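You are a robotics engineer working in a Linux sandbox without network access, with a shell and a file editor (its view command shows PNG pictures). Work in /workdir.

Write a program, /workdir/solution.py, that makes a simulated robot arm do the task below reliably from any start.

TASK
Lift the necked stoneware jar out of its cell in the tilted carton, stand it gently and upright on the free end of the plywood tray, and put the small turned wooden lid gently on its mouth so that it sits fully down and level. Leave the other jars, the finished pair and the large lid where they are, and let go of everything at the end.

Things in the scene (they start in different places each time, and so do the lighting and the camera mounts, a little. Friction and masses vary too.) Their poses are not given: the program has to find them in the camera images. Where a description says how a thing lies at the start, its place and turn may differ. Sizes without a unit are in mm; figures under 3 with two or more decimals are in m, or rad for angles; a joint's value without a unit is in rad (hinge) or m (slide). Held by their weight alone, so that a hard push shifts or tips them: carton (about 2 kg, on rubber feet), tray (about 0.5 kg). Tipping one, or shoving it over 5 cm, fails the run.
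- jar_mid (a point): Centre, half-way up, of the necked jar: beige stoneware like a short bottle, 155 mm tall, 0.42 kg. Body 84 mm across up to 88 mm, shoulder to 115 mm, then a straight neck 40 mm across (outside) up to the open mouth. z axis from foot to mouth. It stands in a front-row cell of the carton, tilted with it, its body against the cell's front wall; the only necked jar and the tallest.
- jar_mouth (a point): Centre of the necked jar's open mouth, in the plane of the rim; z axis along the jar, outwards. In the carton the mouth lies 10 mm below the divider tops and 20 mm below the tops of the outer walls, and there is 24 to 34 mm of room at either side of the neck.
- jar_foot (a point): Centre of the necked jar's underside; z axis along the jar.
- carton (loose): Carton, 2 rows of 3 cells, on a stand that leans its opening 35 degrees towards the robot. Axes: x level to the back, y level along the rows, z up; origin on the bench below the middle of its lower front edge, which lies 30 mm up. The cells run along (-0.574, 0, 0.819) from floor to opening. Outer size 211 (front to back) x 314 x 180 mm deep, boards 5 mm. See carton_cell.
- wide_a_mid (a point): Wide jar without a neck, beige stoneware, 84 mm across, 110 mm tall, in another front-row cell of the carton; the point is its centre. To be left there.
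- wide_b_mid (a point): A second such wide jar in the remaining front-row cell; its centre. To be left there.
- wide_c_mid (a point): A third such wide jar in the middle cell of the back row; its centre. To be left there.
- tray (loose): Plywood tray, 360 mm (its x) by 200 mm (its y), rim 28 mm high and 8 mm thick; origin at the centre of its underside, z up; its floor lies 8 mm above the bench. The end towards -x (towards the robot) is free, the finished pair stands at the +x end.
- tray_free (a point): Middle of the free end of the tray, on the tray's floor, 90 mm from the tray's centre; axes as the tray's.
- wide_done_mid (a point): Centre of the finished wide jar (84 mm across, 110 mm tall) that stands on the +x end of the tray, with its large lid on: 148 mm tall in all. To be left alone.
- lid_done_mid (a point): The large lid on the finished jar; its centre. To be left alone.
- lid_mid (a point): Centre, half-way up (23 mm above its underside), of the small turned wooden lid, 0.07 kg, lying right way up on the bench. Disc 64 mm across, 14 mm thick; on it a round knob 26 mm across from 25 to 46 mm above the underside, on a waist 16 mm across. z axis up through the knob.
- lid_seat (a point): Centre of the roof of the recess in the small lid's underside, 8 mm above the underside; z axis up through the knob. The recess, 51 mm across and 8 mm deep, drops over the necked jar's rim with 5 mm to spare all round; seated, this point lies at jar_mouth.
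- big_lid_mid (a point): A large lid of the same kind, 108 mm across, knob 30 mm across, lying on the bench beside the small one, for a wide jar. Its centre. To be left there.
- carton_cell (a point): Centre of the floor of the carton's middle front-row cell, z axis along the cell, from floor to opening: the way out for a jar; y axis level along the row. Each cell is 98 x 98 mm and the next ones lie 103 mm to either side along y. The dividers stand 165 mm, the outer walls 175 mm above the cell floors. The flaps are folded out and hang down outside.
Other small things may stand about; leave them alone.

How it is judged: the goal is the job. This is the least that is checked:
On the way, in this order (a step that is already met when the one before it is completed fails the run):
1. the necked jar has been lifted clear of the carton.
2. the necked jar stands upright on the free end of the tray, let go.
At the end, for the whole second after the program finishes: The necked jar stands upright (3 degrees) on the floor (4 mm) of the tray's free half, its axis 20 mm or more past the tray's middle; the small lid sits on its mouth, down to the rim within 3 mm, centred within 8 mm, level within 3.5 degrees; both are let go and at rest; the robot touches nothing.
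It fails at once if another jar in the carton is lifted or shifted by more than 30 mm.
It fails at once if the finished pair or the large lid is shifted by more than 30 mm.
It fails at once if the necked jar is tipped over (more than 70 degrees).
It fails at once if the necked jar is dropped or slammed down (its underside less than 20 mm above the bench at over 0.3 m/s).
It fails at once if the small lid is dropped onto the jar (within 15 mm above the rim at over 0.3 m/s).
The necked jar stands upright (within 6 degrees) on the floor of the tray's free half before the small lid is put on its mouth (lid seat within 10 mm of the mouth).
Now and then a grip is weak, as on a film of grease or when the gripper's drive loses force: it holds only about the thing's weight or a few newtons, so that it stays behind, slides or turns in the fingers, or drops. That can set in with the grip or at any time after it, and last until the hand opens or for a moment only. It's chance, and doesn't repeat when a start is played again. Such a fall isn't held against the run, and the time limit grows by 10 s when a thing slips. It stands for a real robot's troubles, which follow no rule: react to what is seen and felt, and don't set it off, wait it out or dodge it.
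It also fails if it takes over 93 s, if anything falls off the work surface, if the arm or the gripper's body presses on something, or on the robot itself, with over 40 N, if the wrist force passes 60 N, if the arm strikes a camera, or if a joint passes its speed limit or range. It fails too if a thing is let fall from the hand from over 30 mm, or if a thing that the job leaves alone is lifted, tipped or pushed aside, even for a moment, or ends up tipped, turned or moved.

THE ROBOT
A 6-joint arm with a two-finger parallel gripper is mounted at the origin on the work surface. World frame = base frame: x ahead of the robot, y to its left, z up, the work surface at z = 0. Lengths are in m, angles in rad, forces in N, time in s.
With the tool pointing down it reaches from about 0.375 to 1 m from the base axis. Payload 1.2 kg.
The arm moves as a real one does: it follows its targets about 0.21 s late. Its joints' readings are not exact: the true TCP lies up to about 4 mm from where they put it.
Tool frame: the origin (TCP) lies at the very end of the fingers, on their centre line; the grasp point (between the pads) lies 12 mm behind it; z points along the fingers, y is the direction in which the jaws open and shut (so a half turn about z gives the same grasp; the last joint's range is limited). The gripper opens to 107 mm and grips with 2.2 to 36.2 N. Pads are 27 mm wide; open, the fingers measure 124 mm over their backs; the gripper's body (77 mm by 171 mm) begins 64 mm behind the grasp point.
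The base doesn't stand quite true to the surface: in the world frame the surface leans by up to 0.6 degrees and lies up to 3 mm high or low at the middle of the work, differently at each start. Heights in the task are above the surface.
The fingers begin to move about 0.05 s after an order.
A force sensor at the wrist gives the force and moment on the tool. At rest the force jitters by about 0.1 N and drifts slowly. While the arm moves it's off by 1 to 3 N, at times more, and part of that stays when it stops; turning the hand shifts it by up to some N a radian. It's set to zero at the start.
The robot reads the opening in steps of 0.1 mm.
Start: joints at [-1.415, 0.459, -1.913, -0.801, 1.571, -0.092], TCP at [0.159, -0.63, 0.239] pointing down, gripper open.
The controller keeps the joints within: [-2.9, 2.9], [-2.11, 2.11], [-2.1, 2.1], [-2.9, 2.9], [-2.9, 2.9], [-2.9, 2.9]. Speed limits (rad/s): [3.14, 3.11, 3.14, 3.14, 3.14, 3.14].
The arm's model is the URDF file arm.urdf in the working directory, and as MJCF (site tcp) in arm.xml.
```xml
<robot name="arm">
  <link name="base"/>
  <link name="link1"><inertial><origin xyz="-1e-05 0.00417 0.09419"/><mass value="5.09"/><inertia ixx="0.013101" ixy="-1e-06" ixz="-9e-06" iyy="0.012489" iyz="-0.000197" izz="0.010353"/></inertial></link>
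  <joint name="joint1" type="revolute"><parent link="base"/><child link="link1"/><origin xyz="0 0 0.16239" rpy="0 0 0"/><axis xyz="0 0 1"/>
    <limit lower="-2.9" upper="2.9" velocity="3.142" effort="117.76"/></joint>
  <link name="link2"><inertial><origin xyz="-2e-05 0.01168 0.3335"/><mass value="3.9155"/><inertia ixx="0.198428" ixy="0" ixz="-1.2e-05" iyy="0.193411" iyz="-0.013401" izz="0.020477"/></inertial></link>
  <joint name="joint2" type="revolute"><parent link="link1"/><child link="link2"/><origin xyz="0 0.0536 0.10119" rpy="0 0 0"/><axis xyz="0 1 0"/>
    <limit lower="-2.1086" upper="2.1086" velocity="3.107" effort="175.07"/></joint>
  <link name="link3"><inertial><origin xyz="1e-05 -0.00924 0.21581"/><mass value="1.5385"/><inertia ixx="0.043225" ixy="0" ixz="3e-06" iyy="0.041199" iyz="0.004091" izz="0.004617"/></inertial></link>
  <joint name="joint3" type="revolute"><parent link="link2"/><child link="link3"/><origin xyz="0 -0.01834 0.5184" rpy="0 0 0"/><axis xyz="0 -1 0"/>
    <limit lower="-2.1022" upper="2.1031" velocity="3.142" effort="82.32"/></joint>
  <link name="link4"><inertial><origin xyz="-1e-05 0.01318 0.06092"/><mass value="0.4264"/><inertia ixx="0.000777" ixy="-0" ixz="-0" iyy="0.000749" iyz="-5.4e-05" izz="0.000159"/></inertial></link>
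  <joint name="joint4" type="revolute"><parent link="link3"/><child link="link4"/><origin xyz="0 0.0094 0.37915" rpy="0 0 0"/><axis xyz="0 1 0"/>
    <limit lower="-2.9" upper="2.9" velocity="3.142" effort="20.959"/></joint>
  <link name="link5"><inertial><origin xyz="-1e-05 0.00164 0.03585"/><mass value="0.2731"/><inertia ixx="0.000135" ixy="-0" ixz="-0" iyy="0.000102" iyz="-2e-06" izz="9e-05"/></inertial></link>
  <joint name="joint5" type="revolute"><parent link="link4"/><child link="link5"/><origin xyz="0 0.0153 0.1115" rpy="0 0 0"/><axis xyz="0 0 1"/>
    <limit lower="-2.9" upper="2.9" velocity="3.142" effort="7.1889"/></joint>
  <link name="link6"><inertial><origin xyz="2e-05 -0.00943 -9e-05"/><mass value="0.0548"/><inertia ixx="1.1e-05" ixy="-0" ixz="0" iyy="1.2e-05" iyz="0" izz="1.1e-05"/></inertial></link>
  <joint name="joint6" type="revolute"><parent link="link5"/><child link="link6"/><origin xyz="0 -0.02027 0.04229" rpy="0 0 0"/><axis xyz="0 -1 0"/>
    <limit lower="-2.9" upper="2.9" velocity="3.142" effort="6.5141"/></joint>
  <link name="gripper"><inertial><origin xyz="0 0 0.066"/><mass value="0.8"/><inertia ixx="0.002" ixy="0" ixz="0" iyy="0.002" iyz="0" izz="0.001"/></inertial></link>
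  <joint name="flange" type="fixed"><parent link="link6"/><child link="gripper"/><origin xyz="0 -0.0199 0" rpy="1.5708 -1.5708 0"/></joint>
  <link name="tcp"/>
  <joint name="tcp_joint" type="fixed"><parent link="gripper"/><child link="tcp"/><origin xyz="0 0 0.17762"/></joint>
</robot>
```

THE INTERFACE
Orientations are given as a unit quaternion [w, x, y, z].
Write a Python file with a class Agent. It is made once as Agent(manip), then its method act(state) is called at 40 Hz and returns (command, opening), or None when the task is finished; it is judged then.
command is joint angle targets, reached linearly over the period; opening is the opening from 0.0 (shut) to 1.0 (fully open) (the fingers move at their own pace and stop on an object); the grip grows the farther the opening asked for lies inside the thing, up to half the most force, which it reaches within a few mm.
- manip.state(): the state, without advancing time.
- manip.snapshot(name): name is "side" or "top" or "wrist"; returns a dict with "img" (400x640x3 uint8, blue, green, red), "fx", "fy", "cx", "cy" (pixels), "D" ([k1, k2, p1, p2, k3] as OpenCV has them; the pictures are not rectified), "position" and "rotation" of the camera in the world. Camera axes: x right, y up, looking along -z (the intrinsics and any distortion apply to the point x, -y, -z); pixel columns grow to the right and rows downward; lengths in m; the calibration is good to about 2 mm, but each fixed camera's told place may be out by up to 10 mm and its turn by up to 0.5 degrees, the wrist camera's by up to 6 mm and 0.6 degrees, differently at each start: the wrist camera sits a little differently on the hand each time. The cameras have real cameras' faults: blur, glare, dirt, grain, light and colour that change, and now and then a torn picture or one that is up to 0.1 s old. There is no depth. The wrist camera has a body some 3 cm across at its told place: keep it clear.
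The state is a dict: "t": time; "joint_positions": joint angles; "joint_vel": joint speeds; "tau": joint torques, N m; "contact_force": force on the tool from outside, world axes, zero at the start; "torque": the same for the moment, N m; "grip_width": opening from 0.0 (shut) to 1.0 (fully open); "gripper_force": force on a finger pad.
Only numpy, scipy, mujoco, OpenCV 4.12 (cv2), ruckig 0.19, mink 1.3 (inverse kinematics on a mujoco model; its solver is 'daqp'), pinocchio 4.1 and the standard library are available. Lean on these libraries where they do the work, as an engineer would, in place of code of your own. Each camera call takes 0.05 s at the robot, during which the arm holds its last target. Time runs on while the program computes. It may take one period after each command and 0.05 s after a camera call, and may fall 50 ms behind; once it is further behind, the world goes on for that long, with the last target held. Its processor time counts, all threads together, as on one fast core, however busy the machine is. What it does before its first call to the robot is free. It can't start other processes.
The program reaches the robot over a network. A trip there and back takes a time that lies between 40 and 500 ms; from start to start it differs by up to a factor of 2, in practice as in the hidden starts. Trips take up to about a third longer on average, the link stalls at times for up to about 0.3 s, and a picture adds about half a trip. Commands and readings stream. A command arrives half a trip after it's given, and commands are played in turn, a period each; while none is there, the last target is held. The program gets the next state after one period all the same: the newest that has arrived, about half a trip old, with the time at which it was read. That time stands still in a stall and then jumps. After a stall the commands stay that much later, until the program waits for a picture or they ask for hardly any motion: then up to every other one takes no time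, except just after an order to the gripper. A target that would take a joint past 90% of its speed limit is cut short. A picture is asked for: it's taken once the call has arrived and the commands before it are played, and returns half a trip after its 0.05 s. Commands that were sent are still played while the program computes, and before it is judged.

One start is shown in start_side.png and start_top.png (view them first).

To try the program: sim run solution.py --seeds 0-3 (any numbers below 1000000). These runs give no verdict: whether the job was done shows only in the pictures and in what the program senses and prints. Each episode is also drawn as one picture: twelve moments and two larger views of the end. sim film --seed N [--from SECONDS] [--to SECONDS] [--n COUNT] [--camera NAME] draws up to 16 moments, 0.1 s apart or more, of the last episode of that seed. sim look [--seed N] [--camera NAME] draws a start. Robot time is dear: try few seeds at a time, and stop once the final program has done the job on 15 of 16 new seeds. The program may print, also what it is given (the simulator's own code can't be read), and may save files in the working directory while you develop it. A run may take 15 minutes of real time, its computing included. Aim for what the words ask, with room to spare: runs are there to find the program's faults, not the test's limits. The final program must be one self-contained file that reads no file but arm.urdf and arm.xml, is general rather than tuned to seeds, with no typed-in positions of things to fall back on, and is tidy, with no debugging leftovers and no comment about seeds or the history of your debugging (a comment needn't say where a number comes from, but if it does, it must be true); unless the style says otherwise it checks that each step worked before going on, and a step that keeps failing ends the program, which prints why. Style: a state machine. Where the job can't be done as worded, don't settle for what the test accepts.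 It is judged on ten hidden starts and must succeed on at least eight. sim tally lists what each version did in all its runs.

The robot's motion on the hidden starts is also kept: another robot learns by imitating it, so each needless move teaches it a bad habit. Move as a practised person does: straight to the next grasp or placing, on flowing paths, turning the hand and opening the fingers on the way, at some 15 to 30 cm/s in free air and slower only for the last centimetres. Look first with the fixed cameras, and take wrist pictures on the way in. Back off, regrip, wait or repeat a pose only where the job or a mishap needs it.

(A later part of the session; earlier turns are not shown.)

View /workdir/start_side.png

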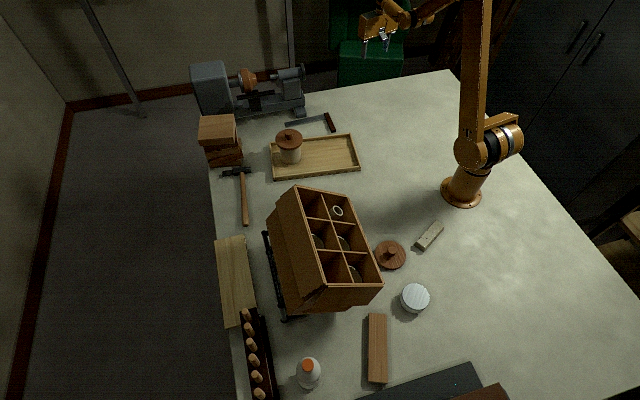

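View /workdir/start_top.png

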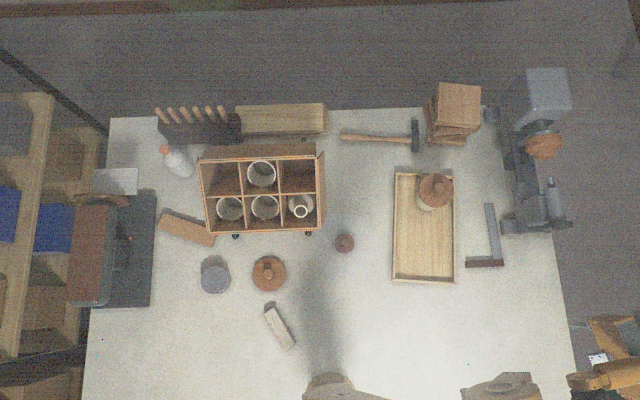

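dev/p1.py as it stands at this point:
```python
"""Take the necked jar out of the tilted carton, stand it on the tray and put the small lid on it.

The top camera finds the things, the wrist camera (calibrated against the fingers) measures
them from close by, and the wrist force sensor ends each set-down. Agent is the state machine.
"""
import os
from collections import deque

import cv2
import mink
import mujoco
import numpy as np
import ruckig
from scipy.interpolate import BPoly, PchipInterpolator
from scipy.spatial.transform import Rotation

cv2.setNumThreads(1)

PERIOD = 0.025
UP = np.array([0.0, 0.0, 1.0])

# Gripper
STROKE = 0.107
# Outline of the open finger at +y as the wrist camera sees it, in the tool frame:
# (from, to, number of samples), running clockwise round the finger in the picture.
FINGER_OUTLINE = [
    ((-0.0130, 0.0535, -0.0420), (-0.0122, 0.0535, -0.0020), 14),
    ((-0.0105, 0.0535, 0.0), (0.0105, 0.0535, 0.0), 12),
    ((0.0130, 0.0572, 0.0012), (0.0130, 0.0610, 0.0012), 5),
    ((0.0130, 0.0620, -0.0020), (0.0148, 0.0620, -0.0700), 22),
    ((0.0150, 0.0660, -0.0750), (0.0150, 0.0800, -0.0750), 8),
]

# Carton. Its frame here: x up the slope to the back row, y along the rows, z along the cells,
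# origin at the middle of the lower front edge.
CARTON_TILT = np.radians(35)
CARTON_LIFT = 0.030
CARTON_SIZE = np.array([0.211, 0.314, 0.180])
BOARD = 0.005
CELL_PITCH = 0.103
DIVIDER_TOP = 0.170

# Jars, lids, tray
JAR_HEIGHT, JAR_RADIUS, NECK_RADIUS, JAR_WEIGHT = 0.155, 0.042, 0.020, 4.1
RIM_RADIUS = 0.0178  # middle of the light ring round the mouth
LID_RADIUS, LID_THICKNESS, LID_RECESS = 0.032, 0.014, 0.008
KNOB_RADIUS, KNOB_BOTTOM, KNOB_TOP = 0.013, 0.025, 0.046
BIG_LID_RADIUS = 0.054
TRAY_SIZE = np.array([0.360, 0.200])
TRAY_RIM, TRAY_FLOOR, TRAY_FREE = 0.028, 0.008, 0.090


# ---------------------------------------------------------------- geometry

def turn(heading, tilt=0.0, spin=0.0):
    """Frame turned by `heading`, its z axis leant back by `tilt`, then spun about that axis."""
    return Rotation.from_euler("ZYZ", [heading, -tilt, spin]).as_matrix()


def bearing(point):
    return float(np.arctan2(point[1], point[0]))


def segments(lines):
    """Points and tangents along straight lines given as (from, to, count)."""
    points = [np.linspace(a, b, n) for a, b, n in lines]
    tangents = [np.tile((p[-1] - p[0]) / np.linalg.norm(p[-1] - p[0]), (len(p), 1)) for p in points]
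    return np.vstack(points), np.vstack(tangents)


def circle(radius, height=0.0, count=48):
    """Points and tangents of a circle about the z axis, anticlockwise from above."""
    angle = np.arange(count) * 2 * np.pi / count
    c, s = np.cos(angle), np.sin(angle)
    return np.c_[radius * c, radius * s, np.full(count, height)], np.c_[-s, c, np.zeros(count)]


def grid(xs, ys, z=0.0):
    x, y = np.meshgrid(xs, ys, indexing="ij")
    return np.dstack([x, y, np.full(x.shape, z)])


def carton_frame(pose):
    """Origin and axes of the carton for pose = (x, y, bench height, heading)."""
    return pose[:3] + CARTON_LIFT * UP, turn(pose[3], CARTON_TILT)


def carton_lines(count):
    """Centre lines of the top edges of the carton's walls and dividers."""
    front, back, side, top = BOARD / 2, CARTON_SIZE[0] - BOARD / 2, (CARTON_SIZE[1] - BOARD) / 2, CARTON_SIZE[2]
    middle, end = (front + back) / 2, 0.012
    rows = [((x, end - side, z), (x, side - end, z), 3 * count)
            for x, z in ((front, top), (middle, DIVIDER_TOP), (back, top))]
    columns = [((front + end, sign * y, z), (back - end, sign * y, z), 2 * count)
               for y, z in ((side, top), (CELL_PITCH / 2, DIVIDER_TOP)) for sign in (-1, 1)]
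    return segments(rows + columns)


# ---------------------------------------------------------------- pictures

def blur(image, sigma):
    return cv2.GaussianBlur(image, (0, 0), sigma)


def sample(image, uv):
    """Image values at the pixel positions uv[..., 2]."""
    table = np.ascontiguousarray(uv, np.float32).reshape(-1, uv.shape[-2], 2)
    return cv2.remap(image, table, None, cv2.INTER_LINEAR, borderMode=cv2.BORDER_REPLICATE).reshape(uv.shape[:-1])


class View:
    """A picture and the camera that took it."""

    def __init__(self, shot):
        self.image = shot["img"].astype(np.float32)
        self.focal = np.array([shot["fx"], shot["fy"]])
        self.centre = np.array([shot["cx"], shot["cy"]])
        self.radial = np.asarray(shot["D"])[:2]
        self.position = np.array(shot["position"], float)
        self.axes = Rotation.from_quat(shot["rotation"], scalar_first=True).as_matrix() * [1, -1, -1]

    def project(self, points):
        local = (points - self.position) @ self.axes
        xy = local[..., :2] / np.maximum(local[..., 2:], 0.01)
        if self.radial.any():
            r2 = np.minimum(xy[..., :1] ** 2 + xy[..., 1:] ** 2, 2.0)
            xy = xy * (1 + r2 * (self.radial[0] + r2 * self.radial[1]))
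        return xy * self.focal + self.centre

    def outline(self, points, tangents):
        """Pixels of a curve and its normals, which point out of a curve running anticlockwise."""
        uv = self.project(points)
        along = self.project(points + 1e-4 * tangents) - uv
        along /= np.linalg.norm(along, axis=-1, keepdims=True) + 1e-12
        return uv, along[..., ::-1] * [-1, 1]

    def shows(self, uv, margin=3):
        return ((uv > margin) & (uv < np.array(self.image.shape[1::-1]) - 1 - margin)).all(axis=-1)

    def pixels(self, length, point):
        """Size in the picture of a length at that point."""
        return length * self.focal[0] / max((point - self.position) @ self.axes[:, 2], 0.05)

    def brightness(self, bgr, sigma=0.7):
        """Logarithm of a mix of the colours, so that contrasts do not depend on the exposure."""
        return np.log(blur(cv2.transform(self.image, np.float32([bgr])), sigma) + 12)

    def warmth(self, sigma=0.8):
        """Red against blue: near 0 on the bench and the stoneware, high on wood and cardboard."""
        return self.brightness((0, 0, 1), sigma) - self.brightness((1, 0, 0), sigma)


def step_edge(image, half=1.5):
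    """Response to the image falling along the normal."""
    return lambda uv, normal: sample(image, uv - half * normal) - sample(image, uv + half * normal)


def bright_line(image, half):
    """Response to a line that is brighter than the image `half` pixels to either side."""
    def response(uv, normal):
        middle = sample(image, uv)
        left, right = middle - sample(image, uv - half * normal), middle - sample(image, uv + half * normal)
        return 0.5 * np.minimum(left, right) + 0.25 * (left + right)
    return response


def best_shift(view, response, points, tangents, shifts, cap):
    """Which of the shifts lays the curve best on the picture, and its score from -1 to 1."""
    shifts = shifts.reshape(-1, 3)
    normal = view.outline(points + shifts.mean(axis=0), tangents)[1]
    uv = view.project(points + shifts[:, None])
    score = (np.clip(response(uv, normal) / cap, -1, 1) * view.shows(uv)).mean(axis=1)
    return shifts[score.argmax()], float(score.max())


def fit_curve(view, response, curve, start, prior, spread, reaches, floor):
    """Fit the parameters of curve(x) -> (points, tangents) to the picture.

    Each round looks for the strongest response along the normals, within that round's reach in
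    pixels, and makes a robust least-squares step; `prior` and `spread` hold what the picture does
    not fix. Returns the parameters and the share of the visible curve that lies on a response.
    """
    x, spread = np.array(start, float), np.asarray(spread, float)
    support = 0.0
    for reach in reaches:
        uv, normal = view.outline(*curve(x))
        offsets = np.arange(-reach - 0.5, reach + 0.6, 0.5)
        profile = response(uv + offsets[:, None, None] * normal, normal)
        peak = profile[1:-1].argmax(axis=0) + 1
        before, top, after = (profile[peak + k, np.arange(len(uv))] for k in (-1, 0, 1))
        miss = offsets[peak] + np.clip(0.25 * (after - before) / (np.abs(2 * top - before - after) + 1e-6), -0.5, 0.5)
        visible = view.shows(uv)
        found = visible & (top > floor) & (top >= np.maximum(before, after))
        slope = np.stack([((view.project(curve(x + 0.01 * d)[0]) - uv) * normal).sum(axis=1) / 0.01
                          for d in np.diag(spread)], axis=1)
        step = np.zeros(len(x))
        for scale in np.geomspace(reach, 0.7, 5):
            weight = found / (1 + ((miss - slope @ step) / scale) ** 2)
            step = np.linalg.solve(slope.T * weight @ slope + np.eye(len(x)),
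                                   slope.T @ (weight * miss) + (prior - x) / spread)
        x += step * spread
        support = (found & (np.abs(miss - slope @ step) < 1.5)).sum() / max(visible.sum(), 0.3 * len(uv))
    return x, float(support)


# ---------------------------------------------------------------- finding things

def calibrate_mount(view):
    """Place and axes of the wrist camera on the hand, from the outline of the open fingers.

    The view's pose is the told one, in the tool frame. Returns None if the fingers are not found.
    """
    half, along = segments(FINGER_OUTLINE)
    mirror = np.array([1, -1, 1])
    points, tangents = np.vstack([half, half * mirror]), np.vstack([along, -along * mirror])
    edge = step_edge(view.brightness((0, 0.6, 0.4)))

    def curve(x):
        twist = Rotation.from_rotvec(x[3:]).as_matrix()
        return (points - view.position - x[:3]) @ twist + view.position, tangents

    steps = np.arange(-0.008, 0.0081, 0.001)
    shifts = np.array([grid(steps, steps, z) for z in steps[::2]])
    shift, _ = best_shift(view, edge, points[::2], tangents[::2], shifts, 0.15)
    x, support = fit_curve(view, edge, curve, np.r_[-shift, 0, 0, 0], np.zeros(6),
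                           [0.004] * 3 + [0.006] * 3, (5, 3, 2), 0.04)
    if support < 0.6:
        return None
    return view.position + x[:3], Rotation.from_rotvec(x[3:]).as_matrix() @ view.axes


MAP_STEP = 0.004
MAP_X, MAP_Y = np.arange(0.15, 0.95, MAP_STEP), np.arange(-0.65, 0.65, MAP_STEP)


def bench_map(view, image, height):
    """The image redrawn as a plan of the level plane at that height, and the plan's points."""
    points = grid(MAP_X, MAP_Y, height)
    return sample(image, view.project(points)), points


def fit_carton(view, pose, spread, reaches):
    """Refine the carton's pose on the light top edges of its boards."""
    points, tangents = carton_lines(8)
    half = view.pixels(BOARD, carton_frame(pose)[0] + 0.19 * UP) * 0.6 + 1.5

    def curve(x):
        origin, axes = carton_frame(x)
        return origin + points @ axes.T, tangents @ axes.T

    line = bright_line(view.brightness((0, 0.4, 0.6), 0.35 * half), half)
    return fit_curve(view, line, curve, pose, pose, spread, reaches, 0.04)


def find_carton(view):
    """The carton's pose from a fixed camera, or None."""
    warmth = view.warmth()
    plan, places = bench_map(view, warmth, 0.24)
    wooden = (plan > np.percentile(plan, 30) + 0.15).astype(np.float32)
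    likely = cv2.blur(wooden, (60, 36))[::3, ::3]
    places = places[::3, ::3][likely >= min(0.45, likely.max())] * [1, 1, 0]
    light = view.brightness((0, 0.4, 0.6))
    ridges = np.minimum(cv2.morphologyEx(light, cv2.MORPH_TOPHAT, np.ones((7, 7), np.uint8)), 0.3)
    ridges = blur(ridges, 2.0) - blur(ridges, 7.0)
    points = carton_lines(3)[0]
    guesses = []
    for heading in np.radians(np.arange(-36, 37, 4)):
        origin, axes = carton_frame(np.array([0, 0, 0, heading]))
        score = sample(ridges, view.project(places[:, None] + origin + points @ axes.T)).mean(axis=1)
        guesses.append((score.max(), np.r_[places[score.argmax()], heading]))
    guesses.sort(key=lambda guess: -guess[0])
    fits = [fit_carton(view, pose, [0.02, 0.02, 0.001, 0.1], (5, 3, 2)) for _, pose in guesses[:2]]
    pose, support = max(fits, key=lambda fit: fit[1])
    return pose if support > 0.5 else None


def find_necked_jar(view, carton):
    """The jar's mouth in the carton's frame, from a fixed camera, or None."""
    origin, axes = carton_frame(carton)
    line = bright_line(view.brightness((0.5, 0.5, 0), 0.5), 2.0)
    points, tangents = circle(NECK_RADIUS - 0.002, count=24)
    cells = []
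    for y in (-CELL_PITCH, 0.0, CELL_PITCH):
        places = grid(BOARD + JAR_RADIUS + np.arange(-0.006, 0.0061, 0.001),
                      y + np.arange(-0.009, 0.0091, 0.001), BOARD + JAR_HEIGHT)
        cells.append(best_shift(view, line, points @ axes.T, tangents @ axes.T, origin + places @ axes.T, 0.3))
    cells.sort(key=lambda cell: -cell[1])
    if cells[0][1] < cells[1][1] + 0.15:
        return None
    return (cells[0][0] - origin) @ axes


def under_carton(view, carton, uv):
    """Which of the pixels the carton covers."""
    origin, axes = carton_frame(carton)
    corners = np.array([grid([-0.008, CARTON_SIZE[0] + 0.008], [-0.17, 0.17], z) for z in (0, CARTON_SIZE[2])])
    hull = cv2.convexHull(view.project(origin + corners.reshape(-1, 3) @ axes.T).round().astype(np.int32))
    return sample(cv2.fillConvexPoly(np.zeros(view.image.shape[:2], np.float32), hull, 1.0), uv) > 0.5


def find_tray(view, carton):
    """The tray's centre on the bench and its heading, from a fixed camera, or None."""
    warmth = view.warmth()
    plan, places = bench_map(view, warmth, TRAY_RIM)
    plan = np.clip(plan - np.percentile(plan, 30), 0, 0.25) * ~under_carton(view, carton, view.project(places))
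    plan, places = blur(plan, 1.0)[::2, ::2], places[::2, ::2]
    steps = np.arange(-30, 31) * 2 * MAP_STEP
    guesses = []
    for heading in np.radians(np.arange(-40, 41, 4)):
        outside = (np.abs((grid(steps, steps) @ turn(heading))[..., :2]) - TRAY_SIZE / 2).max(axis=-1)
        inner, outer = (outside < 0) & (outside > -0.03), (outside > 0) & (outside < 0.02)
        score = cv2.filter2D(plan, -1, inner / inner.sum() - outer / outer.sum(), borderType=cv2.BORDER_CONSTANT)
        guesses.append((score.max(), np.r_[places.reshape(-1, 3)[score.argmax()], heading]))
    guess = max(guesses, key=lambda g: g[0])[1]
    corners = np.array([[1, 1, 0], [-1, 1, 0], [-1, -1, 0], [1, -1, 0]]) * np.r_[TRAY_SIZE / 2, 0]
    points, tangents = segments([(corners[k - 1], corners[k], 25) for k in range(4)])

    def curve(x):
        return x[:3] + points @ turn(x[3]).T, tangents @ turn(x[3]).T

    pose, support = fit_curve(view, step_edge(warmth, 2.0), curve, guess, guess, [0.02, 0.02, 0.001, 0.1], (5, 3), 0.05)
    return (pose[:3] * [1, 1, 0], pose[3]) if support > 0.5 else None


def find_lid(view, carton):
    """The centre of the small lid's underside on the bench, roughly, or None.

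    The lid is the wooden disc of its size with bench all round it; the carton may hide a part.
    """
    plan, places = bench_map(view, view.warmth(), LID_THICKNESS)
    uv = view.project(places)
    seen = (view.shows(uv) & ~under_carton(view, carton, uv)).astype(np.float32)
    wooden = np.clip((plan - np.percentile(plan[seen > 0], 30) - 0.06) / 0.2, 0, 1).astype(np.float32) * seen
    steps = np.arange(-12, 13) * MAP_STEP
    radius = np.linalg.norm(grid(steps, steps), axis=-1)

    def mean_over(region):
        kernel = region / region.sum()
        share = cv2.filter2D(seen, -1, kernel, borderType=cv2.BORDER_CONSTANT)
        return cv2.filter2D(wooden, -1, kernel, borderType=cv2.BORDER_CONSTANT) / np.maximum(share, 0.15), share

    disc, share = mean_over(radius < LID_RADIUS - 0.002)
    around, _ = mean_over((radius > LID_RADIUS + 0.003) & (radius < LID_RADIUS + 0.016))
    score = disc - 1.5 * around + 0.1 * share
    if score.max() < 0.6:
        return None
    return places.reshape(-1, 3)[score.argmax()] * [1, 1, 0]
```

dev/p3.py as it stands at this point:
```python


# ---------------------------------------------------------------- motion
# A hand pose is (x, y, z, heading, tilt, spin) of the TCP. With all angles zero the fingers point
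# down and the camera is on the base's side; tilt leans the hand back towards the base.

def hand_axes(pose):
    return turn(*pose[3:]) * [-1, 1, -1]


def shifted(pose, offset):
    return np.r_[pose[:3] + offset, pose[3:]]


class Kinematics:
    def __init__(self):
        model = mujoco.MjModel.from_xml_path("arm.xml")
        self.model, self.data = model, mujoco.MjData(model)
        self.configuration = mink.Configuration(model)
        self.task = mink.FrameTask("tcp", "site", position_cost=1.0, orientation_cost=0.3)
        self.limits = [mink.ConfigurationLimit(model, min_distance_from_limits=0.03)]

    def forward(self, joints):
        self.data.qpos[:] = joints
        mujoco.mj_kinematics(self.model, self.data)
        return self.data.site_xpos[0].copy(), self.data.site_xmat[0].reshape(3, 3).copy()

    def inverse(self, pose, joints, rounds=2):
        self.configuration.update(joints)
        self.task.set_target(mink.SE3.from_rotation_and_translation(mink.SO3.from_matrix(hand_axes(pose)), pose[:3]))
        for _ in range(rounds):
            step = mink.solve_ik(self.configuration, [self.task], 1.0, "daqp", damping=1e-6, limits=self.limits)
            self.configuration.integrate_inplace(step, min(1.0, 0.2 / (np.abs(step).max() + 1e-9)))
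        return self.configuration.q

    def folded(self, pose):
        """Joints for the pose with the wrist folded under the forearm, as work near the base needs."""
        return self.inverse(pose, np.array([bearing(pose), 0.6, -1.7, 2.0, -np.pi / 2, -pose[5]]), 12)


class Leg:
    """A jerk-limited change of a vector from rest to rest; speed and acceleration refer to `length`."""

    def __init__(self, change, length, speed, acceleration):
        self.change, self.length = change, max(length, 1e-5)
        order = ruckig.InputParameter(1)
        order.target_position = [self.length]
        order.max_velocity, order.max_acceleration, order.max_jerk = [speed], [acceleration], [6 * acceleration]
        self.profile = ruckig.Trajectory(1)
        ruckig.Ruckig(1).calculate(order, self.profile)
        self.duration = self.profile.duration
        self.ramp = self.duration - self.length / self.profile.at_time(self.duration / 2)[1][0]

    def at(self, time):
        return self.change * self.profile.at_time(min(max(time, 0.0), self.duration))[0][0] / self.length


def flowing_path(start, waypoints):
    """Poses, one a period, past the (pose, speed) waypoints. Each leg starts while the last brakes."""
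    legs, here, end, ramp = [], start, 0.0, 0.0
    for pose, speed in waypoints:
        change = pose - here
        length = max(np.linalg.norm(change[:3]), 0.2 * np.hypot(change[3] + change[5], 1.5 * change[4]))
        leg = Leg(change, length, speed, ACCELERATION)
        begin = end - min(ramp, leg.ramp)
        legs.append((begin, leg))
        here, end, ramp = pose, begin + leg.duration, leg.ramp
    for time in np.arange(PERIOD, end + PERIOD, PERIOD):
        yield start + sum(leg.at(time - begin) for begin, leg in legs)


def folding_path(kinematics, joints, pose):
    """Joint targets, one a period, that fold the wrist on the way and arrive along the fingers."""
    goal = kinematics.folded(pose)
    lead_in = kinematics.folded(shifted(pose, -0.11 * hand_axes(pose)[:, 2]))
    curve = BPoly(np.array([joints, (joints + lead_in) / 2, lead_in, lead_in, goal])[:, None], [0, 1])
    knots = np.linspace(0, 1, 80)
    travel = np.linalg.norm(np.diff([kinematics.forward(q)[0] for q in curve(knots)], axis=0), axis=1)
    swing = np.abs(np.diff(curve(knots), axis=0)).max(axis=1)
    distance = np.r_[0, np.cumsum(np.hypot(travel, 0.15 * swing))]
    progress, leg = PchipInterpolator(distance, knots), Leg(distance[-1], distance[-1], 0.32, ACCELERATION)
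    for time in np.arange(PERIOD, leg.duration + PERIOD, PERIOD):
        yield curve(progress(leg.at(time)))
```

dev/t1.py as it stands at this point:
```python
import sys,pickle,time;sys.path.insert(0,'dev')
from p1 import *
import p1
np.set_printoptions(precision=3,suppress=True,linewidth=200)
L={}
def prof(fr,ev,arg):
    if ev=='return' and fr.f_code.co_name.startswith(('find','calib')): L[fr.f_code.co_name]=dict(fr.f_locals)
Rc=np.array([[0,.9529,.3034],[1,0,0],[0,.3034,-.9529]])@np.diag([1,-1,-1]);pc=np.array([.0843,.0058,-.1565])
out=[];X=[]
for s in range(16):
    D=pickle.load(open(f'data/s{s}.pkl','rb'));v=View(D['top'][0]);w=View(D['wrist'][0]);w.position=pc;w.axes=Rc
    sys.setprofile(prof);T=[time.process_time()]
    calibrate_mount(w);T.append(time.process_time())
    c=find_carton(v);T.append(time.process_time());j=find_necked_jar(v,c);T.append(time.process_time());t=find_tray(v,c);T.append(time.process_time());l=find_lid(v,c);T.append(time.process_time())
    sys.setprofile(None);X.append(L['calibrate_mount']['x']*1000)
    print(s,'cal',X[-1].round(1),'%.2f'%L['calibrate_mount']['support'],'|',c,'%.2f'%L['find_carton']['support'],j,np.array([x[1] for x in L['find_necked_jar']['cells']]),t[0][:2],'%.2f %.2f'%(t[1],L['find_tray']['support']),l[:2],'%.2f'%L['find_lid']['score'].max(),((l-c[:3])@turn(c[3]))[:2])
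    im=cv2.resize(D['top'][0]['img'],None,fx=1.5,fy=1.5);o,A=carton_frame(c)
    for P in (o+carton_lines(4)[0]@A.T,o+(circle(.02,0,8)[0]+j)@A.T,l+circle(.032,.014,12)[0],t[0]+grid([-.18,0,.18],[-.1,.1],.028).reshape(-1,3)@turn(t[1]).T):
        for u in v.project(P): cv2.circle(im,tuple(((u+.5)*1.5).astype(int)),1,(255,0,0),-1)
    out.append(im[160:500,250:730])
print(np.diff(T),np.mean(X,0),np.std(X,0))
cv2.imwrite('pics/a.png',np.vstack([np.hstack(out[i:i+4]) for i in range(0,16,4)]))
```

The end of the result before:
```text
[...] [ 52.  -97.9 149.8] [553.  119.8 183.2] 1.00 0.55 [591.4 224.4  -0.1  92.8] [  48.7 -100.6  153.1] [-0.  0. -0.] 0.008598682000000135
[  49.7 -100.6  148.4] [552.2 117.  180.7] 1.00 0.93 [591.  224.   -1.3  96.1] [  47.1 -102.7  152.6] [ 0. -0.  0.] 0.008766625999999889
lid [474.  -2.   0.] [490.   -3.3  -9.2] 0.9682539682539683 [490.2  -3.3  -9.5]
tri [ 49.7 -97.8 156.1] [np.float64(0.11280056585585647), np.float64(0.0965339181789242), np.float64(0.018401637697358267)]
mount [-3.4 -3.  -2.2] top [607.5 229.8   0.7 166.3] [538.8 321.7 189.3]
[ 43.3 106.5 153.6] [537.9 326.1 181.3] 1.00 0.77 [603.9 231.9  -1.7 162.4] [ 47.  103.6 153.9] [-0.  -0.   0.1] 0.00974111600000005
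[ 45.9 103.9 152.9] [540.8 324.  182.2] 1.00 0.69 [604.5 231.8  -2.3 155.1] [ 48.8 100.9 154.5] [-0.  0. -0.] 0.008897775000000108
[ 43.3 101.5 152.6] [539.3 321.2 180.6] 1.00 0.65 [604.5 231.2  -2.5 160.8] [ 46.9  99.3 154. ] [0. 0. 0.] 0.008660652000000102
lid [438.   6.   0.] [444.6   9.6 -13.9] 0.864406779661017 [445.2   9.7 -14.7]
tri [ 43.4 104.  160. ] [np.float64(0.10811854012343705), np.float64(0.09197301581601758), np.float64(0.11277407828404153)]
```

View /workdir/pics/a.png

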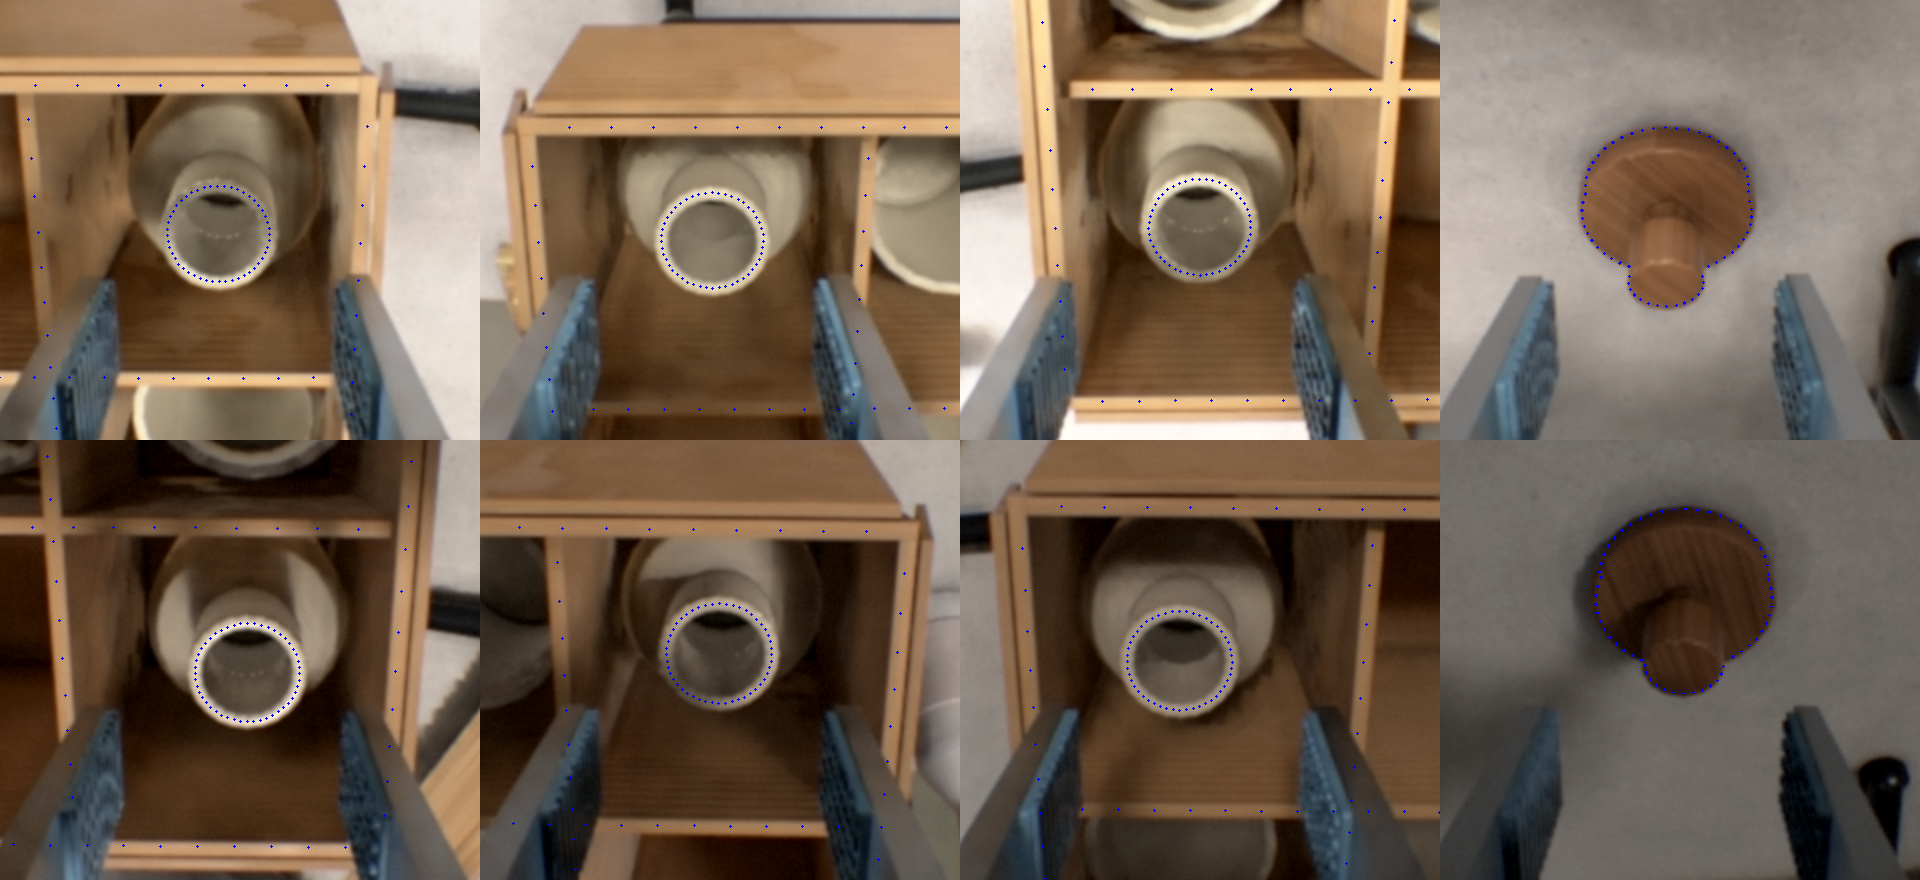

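```bash
cd /workdir; python3 - <<'E'
s=open('dev/p1.py').read()
s=s.replace("RIM_RADIUS = 0.0178","RIM_RADIUS = 0.0173").replace("import os\nfrom collections import deque\n","from collections import Counter, deque\nfrom enum import Enum\n")
s=s.replace('''UP = np''','''FAST, NEAR, CREEP = 0.28, 0.09, 0.014  # m/s: in free air, close to things, feeling for contact
ACCELERATION = 0.7
MAX_TRIES = 4
UP = np''')
s=s.replace('''STROKE = 0.107
''','''STROKE = 0.107
NECK_DEPTH = 0.033  # of the TCP below the jar's mouth
NECK_OPENING, KNOB_OPENING = 0.053, 0.050
# Balls (x, y, z, radius) in the tool frame that cover fingers, body, camera and wrist.
HAND_BALLS = np.array([(0, y, z, 0.014) for y in (-0.025, 0.025) for z in (-0.01, -0.035, -0.06)]
                      + [(x, y, z, 0.025) for x in (-0.018, 0.018) for y in (-0.066, -0.022, 0.022, 0.066)
                         for z in (-0.096, -0.135)]
                      + [(0.084, 0.006, -0.156, 0.03), (0, 0, -0.18, 0.04), (0, 0, -0.22, 0.045)])
''')
a=s.index("def find_lid(")
s=s[:a]+'''def find_lid(view, carton):
    """The centre of the small lid's underside on the bench, roughly, or None.

    The lid is the wooden disc of its size with bench all round it; the carton may hide a part.
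    """
    warmth = view.warmth()
    plan, places = bench_map(view, warmth, LID_THICKNESS)
    uv = view.project(places)
    seen = (view.shows(uv) & ~under_carton(view, carton, uv)).astype(np.float32)
    wooden = np.clip(plan - np.percentile(plan[seen > 0], 30), 0, 0.5) * seen
    steps = np.arange(-12, 13) * MAP_STEP
    radius = np.linalg.norm(grid(steps, steps), axis=-1)

    def mean_over(region):
        share, total = (cv2.filter2D(image, -1, region / region.sum(), borderType=cv2.BORDER_CONSTANT)
                        for image in (seen, wooden))
        return total / np.maximum(share, 0.2)

    disc = mean_over(radius < LID_RADIUS - 0.002)
    around = mean_over((radius > LID_RADIUS + 0.004) & (radius < LID_RADIUS + 0.016))
    score = (disc - around) / (disc + 0.06)
    peaks = (score == cv2.dilate(score, np.ones((15, 15), np.uint8))) & (score > 0.35)
    best, best_score = None, 1.1
    for k in np.argsort(-score[peaks])[:6]:
        base = places[peaks][k] * [1, 1, 0]
        points, tangents = lid_outline(view, base)
        free = ~under_carton(view, carton, view.project(base + points))
        if free.mean() < 0.25:
            continue
        across = np.arange(-0.006, 0.0061, 0.0015)
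        base, roundness = best_shift(view, step_edge(warmth), points[free], tangents[free],
                                     base + grid(across, across), 0.45 * disc[peaks][k])
        if roundness + score[peaks][k] > best_score:
            best, best_score = base, roundness + score[peaks][k]
    return best
'''
open('dev/p1.py','w').write(s)
s=open('dev/p3.py').read()
s=s.replace("def flowing_path(start, waypoints):","def flowing_path(start, waypoints, period=PERIOD):").replace("np.arange(PERIOD, end + PERIOD, PERIOD)","np.arange(period, end + period, period)")
open('dev/p3.py','w').write(s)
E
cat > dev/p4.py <<'E'


class Dropped(Exception):
    """The fingers have lost what they held."""


class Stuck(Exception):
    """The job cannot go on."""


class Robot:
    """The arm, the gripper and the cameras. Methods that take time yield once a period."""

    def __init__(self, manip):
        self.manip = manip
        self.kinematics = Kinematics()
        self.state = manip.state()
        self.joints = np.array(self.state["joint_positions"])
        self.pose = None
        self.opening = STROKE
        self.held_width = None
        self.forces = deque(maxlen=16)
        self.told_mount = self.mount = None

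    def sense(self, state):
        if state["t"] > self.state["t"] or not self.forces:
            self.forces.append(np.array(state["contact_force"]))
        self.state = state

    def hand(self):
        return self.kinematics.forward(self.state["joint_positions"])

    def width(self):
        return self.state["grip_width"] * STROKE

    def force(self, count=2):
        return np.mean(list(self.forces)[-count:], axis=0)

    def tick(self):
        yield
        if self.held_width and self.width() < self.held_width / 2:
            self.held_width = None
            raise Dropped

    def wait(self, duration):
        for _ in range(round(duration / PERIOD)):
            yield from self.tick()

    def aim(self, pose):
        self.pose, self.joints = pose, self.kinematics.inverse(pose, self.joints)
        if np.linalg.norm(self.kinematics.forward(self.joints)[0] - pose[:3]) > 0.01:
            raise Stuck("the hand's path leaves the arm's reach")

    def halt(self):
        """Give up the lead that the target has over the hand."""
        self.aim(np.r_[self.hand()[0], self.pose[3:]])

    def fold_to(self, pose):
        for self.joints in folding_path(self.kinematics, self.joints, pose):
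            yield
        self.pose = pose

    def move(self, *waypoints):
        for pose in flowing_path(self.pose, waypoints):
            self.aim(pose)
            yield from self.tick()

    def arrive(self, within):
        for _ in range(40):
            if np.linalg.norm(self.hand()[0] - self.pose[:3]) < within:
                break
            yield from self.tick()

    def reach_in(self, *waypoints):
        """Move in among things. Stops and returns False if the hand meets something."""
        free = self.force(6)
        for _ in chain(self.move(*waypoints), self.arrive(0.003)):
            if np.linalg.norm(self.force() - free) > 7.0:
                self.halt()
                return False
            yield
        return True

    def lower(self, pose, lead, margin, load):
        """Go straight down from `lead` above the pose until the thing in hand bears `load` on something.

        Contact is expected within `margin` of the pose. Returns whether it was felt.
        """
        slow = shifted(pose, margin * UP)
        steps = self.move((shifted(pose, lead * UP), NEAR), (shifted(slow, 0.002 * UP), NEAR),
                          (shifted(pose, -(margin + 0.004) * UP), CREEP))
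        for _ in chain(steps, self.arrive(0.001)):
            free = np.median(np.array(self.forces)[:10, 2])
            near = self.hand()[0][2] < slow[2] + 0.008
            if self.force()[2] - free > (load if near else load + 3.0):
                self.halt()
                return True
            yield
        return False

    def grip(self, width):
        """Close on a thing of that width. Returns whether it is between the fingers."""
        self.opening = 0.0
        widths = deque(maxlen=3)
        for _ in range(60):
            read_at = self.state["t"]
            yield
            if self.state["t"] > read_at:
                widths.append(self.width())
            stopped = len(widths) == 3 and np.ptp(widths) < 0.0003 and self.state["gripper_force"] > 0.3
            if stopped or self.width() < width / 2:
                break
        self.held_width = width if abs(self.width() - width) < 0.005 else None
        return self.held_width is not None

    def release(self, opening):
        self.held_width, self.opening = None, opening
        for _ in range(60):
            yield
            if self.width() > opening - 0.008:
                return
        raise Stuck("the fingers do not open")

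    def look(self, camera):
        view = View(self.manip.snapshot(camera))
        self.sense(self.manip.state())
        return view

    def calibrate(self):
        """Find the wrist camera's true mount while the hand is at rest and open. Returns success."""
        def mount():
            view, (place, axes) = self.look("wrist"), self.hand()
            self.told_mount = view.position, view.axes = (view.position - place) @ axes, axes.T @ view.axes
            self.mount = calibrate_mount(view)
            return self.mount and -self.mount[0] @ self.mount[1]
        return agreed(mount, 0.001) is not None

    def wrist_view(self):
        """A wrist picture with the calibrated camera pose; `hand` is the TCP's frame at that moment."""
        view = self.look("wrist")
        axes = view.axes @ self.told_mount[1].T
        place = view.position - axes @ self.told_mount[0]
        view.position, view.axes, view.hand = place + axes @ self.mount[0], axes @ self.mount[1], (place, axes)
        return view


def agreed(measure, tolerance, tries=5):
    """Measure until two results agree, which a torn or stale picture's does not. None if none do."""
    results = []
    for _ in range(tries):
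        result = measure()
        if result is None:
            continue
        if any(np.linalg.norm(result - other) < tolerance for other in results):
            return result
        results.append(result)
    return None


# ---------------------------------------------------------------- the job

class State(Enum):
    SURVEY = "finding the things"
    REACH_JAR = "reaching for the jar"
    GRASP_JAR = "grasping the jar"
    CARRY_JAR = "carrying the jar"
    STAND_JAR = "standing the jar on the tray"
    REACH_LID = "reaching for the lid"
    GRASP_LID = "grasping the lid"
    CARRY_LID = "carrying the lid"
    SEAT_LID = "seating the lid"
    WITHDRAW = "withdrawing"
    DONE = "done"


class Agent:
    """Each state is a generator method of the same name that returns the next state."""

    def __init__(self, manip):
        self.robot = Robot(manip)
        self.carton = None  # x, y, bench height, heading
        self.tray = None  # centre, heading
        self.mouth = None  # centre of the necked jar's rim
        self.lid = None  # centre of the small lid's underside
        self.in_hand = None  # the mouth or the lid in the tool frame, while held
        self.jar_stands = False
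        self.trouble = None
        self.machine = self.run()

    def act(self, state):
        self.robot.sense(state)
        if next(self.machine, State.DONE) is State.DONE:
            return None
        return self.robot.joints, self.robot.opening / STROKE

    def run(self):
        state, tries = State.SURVEY, Counter()
        try:
            while state is not State.DONE:
                tries[state] += 1
                if tries[state] > MAX_TRIES:
                    raise Stuck(f"{MAX_TRIES} tries failed, the last because {self.trouble}")
                try:
                    state = yield from getattr(self, state.name.lower())()
                except Dropped:
                    yield from self.robot.wait(1.5)
                    raise Stuck("dropped")
            print("Done: the jar stands on the tray with its lid on.")
        except Stuck as reason:
            print(f"Gave up {state.value}: {reason}.")

    def retry(self, state, trouble):
        print(f"{self.robot.state['t']:.1f} s: {trouble}; next: {state.value}.")
        self.trouble = trouble
        return state

    # Planning

    def clearance(self, poses, balls):
        """For each hand pose, the gap between the balls and the carton or the jars on the tray."""
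        centres = poses[:, None, :3] + balls[:, :3] @ hand_axes(poses).transpose(0, 2, 1)
        origin, axes = carton_frame(self.carton)
        beyond = np.abs((centres - origin) @ axes - CARTON_SIZE * [0.5, 0, 0.5]) - CARTON_SIZE / 2 - CARTON_FLAPS
        gaps = [np.linalg.norm(np.maximum(beyond, 0), axis=-1)]
        posts = [(self.tray_spot(1), BIG_LID_RADIUS + 0.02, 0.16)]
        if self.jar_stands:
            posts += [(self.mouth, NECK_RADIUS, self.mouth[2]), (self.mouth, JAR_RADIUS, self.mouth[2] - 0.05)]
        for place, radius, top in posts:
            aside = np.linalg.norm(centres[..., :2] - place[:2], axis=-1) - radius
            gaps.append(np.hypot(np.maximum(aside, 0), np.maximum(centres[..., 2] - top, 0)))
        return (np.min(gaps, axis=0) - balls[:, 3]).min(axis=1)

    def route(self, leave, arrive, balls=HAND_BALLS):
        """Waypoints from one pose to the other: straight, or bowed up and back as far as need be."""
        back = -turn(self.carton[3])[:, 0]
        wanted = min(0.03, self.clearance(np.array([leave, arrive]), balls).min() - 0.003)
        routes = [[(arrive, FAST)]]
        routes += [[(shifted((leave + arrive) / 2, bow * way), FAST), (arrive, FAST)]
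                   for bow in (0.03, 0.06, 0.09, 0.13) for way in (UP, back, 0.7 * (UP + back))]
        gaps = []
        for route in routes:
            gaps.append(self.clearance(np.array(list(flowing_path(leave, route, 0.1))), balls).min())
            if gaps[-1] >= wanted:
                break
        return routes[np.argmax(gaps)]

    def tray_spot(self, end):
        """The middle of the tray's free (-1) or finished (1) end, on its floor."""
        centre, heading = self.tray
        return centre + turn(heading) @ [end * TRAY_FREE, 0, TRAY_FLOOR]

    def neck_grasp(self):
        """Along the jar, one finger below the neck and one above, so that it cannot swing in the grip."""
        pose = np.r_[self.mouth, self.carton[3], CARTON_TILT, np.pi / 2]
        return backed(pose, -NECK_DEPTH)

    def knob_grasp(self):
        """Across the knob, the hand leant back as far as the carton's overhang requires."""
        knob = self.lid + (KNOB_BOTTOM + KNOB_TOP) / 2 * UP
        poses = np.array([backed(np.r_[knob, heading, tilt, 0], -0.010) for tilt in np.radians(np.arange(15, 46, 5))
                          for heading in (bearing(knob), self.carton[3])])
        return poses[np.minimum(self.clearance(poses, HAND_BALLS), 0.025).argmax()]

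    # States

    def survey(self):
        robot = self.robot
        yield
        view = robot.look("top")
        self.carton = find_carton(view)
        if self.carton is None:
            return self.retry(State.SURVEY, "the carton is not to be seen")
        mouth = find_necked_jar(view, self.carton)
        self.tray, self.lid = find_tray(view, self.carton), find_lid(view, self.carton)
        if self.lid is None:
            self.lid = find_lid(robot.look("side"), self.carton)
        for name, thing in (("necked jar", mouth), ("tray", self.tray), ("small lid", self.lid)):
            if thing is None:
                return self.retry(State.SURVEY, f"the {name} is not to be seen")
        if not robot.calibrate():
            return self.retry(State.SURVEY, "the wrist camera does not show the fingers")
        origin, axes = carton_frame(self.carton)
        self.mouth = origin + axes @ mouth
        return State.REACH_JAR

    def reach_jar(self):
        robot = self.robot
        hover = backed(self.neck_grasp(), NECK_DEPTH + 0.06)
        robot.opening = NECK_OPENING
        yield from robot.fold_to(hover) if robot.pose is None else robot.move((hover, FAST))
        yield from robot.arrive(0.008)
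        views = []

        def measure():
            views.append(robot.wrist_view())
            return measure_mouth(views[-1], self.mouth, carton_frame(self.carton)[1], 0.026)

        mouth = agreed(measure, 0.003)
        if mouth is None:
            return self.retry(State.REACH_JAR, "the wrist camera does not show the jar's mouth")
        shift = (mouth - self.mouth) * [1, 1, 0]
        self.carton, _ = fit_carton(views[-1], self.carton + np.r_[mouth - self.mouth, 0], [0.003] * 3 + [0.01], (4, 2.5))
        self.mouth, self.lid, self.tray = mouth, self.lid + shift, (self.tray[0] + shift, self.tray[1])
        return State.GRASP_JAR

    def grasp_jar(self):
        robot = self.robot
        grasp = shifted(self.neck_grasp(), 0.001 * carton_frame(self.carton)[1][:, 0])
        if not (yield from robot.reach_in((backed(grasp, NECK_DEPTH + 0.035), 1.3 * NEAR), (grasp, NEAR))):
            return self.retry(State.REACH_JAR, "the fingers met something on the way to the neck")
        if not (yield from robot.grip(2 * NECK_RADIUS)):
            yield from robot.release(NECK_OPENING)
            return self.retry(State.REACH_JAR, "the fingers did not close on the neck")
        return State.CARRY_JAR

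    def carry_jar(self):
        robot = self.robot
        spot = self.tray_spot(-1)
        out = shifted(backed(robot.pose, CARTON_SIZE[2] + 0.03), 0.007 * carton_frame(self.carton)[1][:, 0])
        hover = np.r_[spot + (JAR_HEIGHT + 0.005) * UP, bearing(spot), 0, robot.pose[5]]
        balls = np.vstack([HAND_BALLS, JAR_BALLS])
        yield from robot.move((out, 0.2), *self.route(out, shifted(hover, 0.03 * UP), balls), (hover, NEAR))
        return State.STAND_JAR

    def stand_jar(self):
        robot = self.robot

        def mouth_in_hand():
            view = robot.wrist_view()
            place, axes = view.hand
            mouth = measure_mouth(view, place - 0.02 * axes[:, 2], axes, 0.008, 0.02)
            return None if mouth is None else (mouth - place) @ axes

        self.in_hand = mouth_in_hand()
        margin = 0.007
        if self.in_hand is None:
            self.in_hand, margin = -0.02 * UP, 0.02
        height = self.carton[2] + TRAY_FLOOR + JAR_HEIGHT + self.in_hand[2]
        if not (yield from robot.lower(np.r_[robot.pose[:2], height, robot.pose[3:]], margin + 0.002, margin, 3.0)):
            raise Stuck("no floor")
        yield from robot.release(NECK_OPENING + 0.012)
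        guess = robot.pose[:3] - self.in_hand[2] * UP
        self.mouth = agreed(lambda: measure_mouth(robot.wrist_view(), guess, np.eye(3), 0.012), 0.0015)
        if self.mouth is None:
            raise Stuck("no mouth")
        self.jar_stands = True
        self.lid[2] = (self.carton[2] + self.mouth[2] - JAR_HEIGHT - TRAY_FLOOR) / 2
        return State.REACH_LID

    def reach_lid(self):
        robot = self.robot
        hover = backed(self.knob_grasp(), 0.06)
        leave = shifted(robot.pose, (NECK_DEPTH + 0.04) * UP)
        yield from robot.move((leave, FAST), *self.route(leave, backed(hover, 0.03)), (hover, 0.15))
        robot.opening = KNOB_OPENING
        yield from robot.arrive(0.008)
        lid = agreed(lambda: measure_lid(robot.wrist_view(), self.lid, 0.03, 0.0002), 0.002)
        if lid is None:
            raise Stuck("no lid")
        self.lid = lid
        return State.GRASP_LID

    def grasp_lid(self):
        robot = self.robot
        grasp = self.knob_grasp()
        if not (yield from robot.reach_in((backed(grasp, 0.035), 1.3 * NEAR), (grasp, NEAR))):
            raise Stuck("bump")
        if not (yield from robot.grip(2 * KNOB_RADIUS)):
            raise Stuck("no knob")
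        view = robot.wrist_view()
        lid = measure_lid(view, self.lid, 0.006, 0.0002)
        self.in_hand = ((self.lid if lid is None else lid) - view.hand[0]) @ view.hand[1] * [1, 0, 1]
        return State.CARRY_LID

    def lid_over_mouth(self, angles):
        pose = np.r_[self.mouth - LID_RECESS * UP, angles]
        return shifted(pose, -hand_axes(pose) @ self.in_hand)

    def carry_lid(self):
        robot = self.robot
        hover = shifted(self.lid_over_mouth([bearing(self.mouth), *robot.pose[4:]]), 0.06 * UP)
        leave = backed(robot.pose, 0.07)
        balls = np.vstack([HAND_BALLS, np.r_[self.in_hand, LID_RADIUS]])
        yield from robot.move((leave, FAST), *self.route(leave, hover, balls))
        yield from robot.arrive(0.008)
        return State.SEAT_LID

    def seat_lid(self):
        robot = self.robot
        robot.wrist_view(), robot.wrist_view()
        seated = self.lid_over_mouth(robot.pose[3:])
        felt = yield from robot.lower(seated, 0.03, 0.006, 1.5)
        print(felt, (robot.pose - seated) * 1000)
        yield from robot.release(KNOB_OPENING)
        robot.wrist_view()
        return State.WITHDRAW

    def withdraw(self):
        yield from self.robot.move((backed(self.robot.pose, 0.07), FAST))
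        yield from self.robot.arrive(0.005)
        self.robot.wrist_view()
        return State.DONE
E
python3 - <<'E'
s=open('dev/p1.py').read()
s=s.replace("from enum import Enum\n","from enum import Enum\nfrom itertools import chain\n")
s=s.replace("BOARD = 0.005","CARTON_FLAPS = np.array([0.010, 0.025, 0.0])  # how far they stand off the walls\nBOARD = 0.005")
s=s.replace(", JAR_WEIGHT = 0.155, 0.042, 0.020, 4.1"," = 0.155, 0.042, 0.020")
s=s.replace("LID_RADIUS, LID_THICKNESS, LID_RECESS =","""# Balls in the tool frame that cover the held jar's body.
JAR_BALLS = np.array([(0.027 * np.cos(a), 0.027 * np.sin(a), z, 0.018)
                      for a in np.arange(8) * np.pi / 4 for z in (0.045, 0.078, 0.110)])
LID_RADIUS, LID_THICKNESS, LID_RECESS =""")
s=s.replace('''[1, -1, -1]

    def project''','''[1, -1, -1]
        self.hand = None

    def project''')
open('dev/p1.py','w').write(s)
s=open('dev/p3.py').read()
s=s.replace("turn(*pose[3:]) * [-1, 1, -1]",'Rotation.from_euler("ZYZ", pose[..., 3:] * [1, -1, 1]).as_matrix() * [-1, 1, -1]')
s=s.replace("class Kinematics",'''def backed(pose, distance):
    """The pose drawn back along the fingers."""
    return shifted(pose, -distance * hand_axes(pose)[:, 2])


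class Kinematics''').replace("shifted(pose, -0.11 * hand_axes(pose)[:, 2])","backed(pose, 0.14)")
open('dev/p3.py','w').write(s)
E
cat > dev/logger.py <<'E'

import pickle as _pk
_A=Agent
class _M:
    def __init__(s,m): s.m=m;s.pics=[];s.ag=None
    def state(s): return s.m.state()
    def snapshot(s,n):
        x=s.m.snapshot(n);a=s.ag;s.pics.append((n,x,s.m.state(),a.cur,{k:_pk.loads(_pk.dumps(v)) for k,v in a.__dict__.items() if k in('carton','tray','mouth','lid','in_hand')}));return x
class Agent(_A):
    def __init__(s,m):
        s.M=_M(m);s.M.ag=s;s.log=[];s.cur=None;s.seq=[]
        for st in State:
            n=st.name.lower()
            if hasattr(s,n):
                def w(f=getattr(s,n),n=n):
                    s.cur=n;s.seq.append('%s %.1f'%(n,s.robot.state['t']));return f()
                setattr(s,n,w)
        super().__init__(s.M)
    def act(s,st):
        r=None
        try:
            r=super().act(st)
            s.log.append((st,s.robot.joints.copy(),s.robot.opening,s.cur))
        finally:
            if r is None:
                k='%.5f'%s.M.pics[0][1]['position'][0];print('KEY',k,' '.join(s.seq))
                _pk.dump((s.log,s.M.pics,s.robot.told_mount,s.robot.mount),open('/workdir/data/r_%s.pkl'%k,'wb'))
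        return r
E
cat > dev/go.sh <<'E'
cd /workdir; [ -f dev/p1.py ] && cat dev/p1.py dev/p2.py dev/p3.py dev/p4.py > solution.py; cat solution.py $2 dev/logger.py > dev/logged.py
[ -z "$1" ] && exit
sim run dev/logged.py --seeds $1 | tee dev/out.txt
grep -oE "^seed [0-9]+:|KEY [0-9.]+" dev/out.txt | tr -d : | while read a b; do if [ $a = seed ]; then s=$b; else mv data/r_$b.pkl data/run$s.pkl; fi; done
E
bash dev/go.sh; sed -i "s/from p1 import \*/sys.path.insert(0,'.');from solution import */; /^import p1/d; s/L\['find_lid'\]\['score'\].max()/L['find_lid']['best_score']/" dev/t1.py; python3 dev/t1.py | grep -oE "\[[^[]*\] [0-9.]+ \[[^[]*\]$"; bash dev/go.sh 0-1
```

```text
[ 0.47  -0.006] 1.82 [-0.173 -0.211]
[0.414 0.198] 1.83 [-0.203 -0.043]
[ 0.494 -0.039] 1.83 [-0.094 -0.229]
[ 0.498 -0.065] 1.81 [-0.124 -0.246]
[ 0.473 -0.003] 1.82 [-0.136 -0.212]
[0.437 0.005] 1.82 [-0.206 -0.194]
[0.437 0.242] 1.83 [-0.192 -0.001]
[ 0.435 -0.002] 1.79 [-0.134 -0.188]
[ 0.429 -0.087] 1.81 [-0.232 -0.25 ]
[0.493 0.119] 1.81 [-0.102 -0.045]
[ 0.466 -0.019] 1.80 [-0.131 -0.181]
[0.401 0.174] 1.54 [-0.209 -0.04 ]
[0.465 0.128] 1.83 [-0.162 -0.071]
[0.448 0.028] 1.79 [-0.164 -0.133]
[0.446 0.043] 1.80 [-0.158 -0.065]
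[0.484 0.134] 1.84 [-0.165 -0.052]
seed 0: ran (16.87 s, 0.14 s of it while the program computed)
  peaks (forces smoothed over 0.04 s; joint_speed as a share of its limit): {'wrist_N': 7.64, 'joint_speed': 0.4}
  printed:
    Gave up standing the jar on the tray: no mouth.
    KEY 0.31920 survey 0.0 reach_jar 0.6 grasp_jar 5.5 carry_jar 7.3 stand_jar 11.1
seed 1: ran (11.21 s, 0.14 s of it while the program computed)
  peaks (forces smoothed over 0.04 s; joint_speed as a share of its limit): {'wrist_N': 3.52, 'joint_speed': 0.36}
  printed:
    Gave up carrying the jar: dropped.
    KEY 0.30700 survey 0.0 reach_jar 0.5 grasp_jar 5.8 carry_jar 7.7
seed 0 drawn, picture: /workdir/pics/film_20_0.png
seed 1 drawn, picture: /workdir/pics/film_20_1.png
2 run
```

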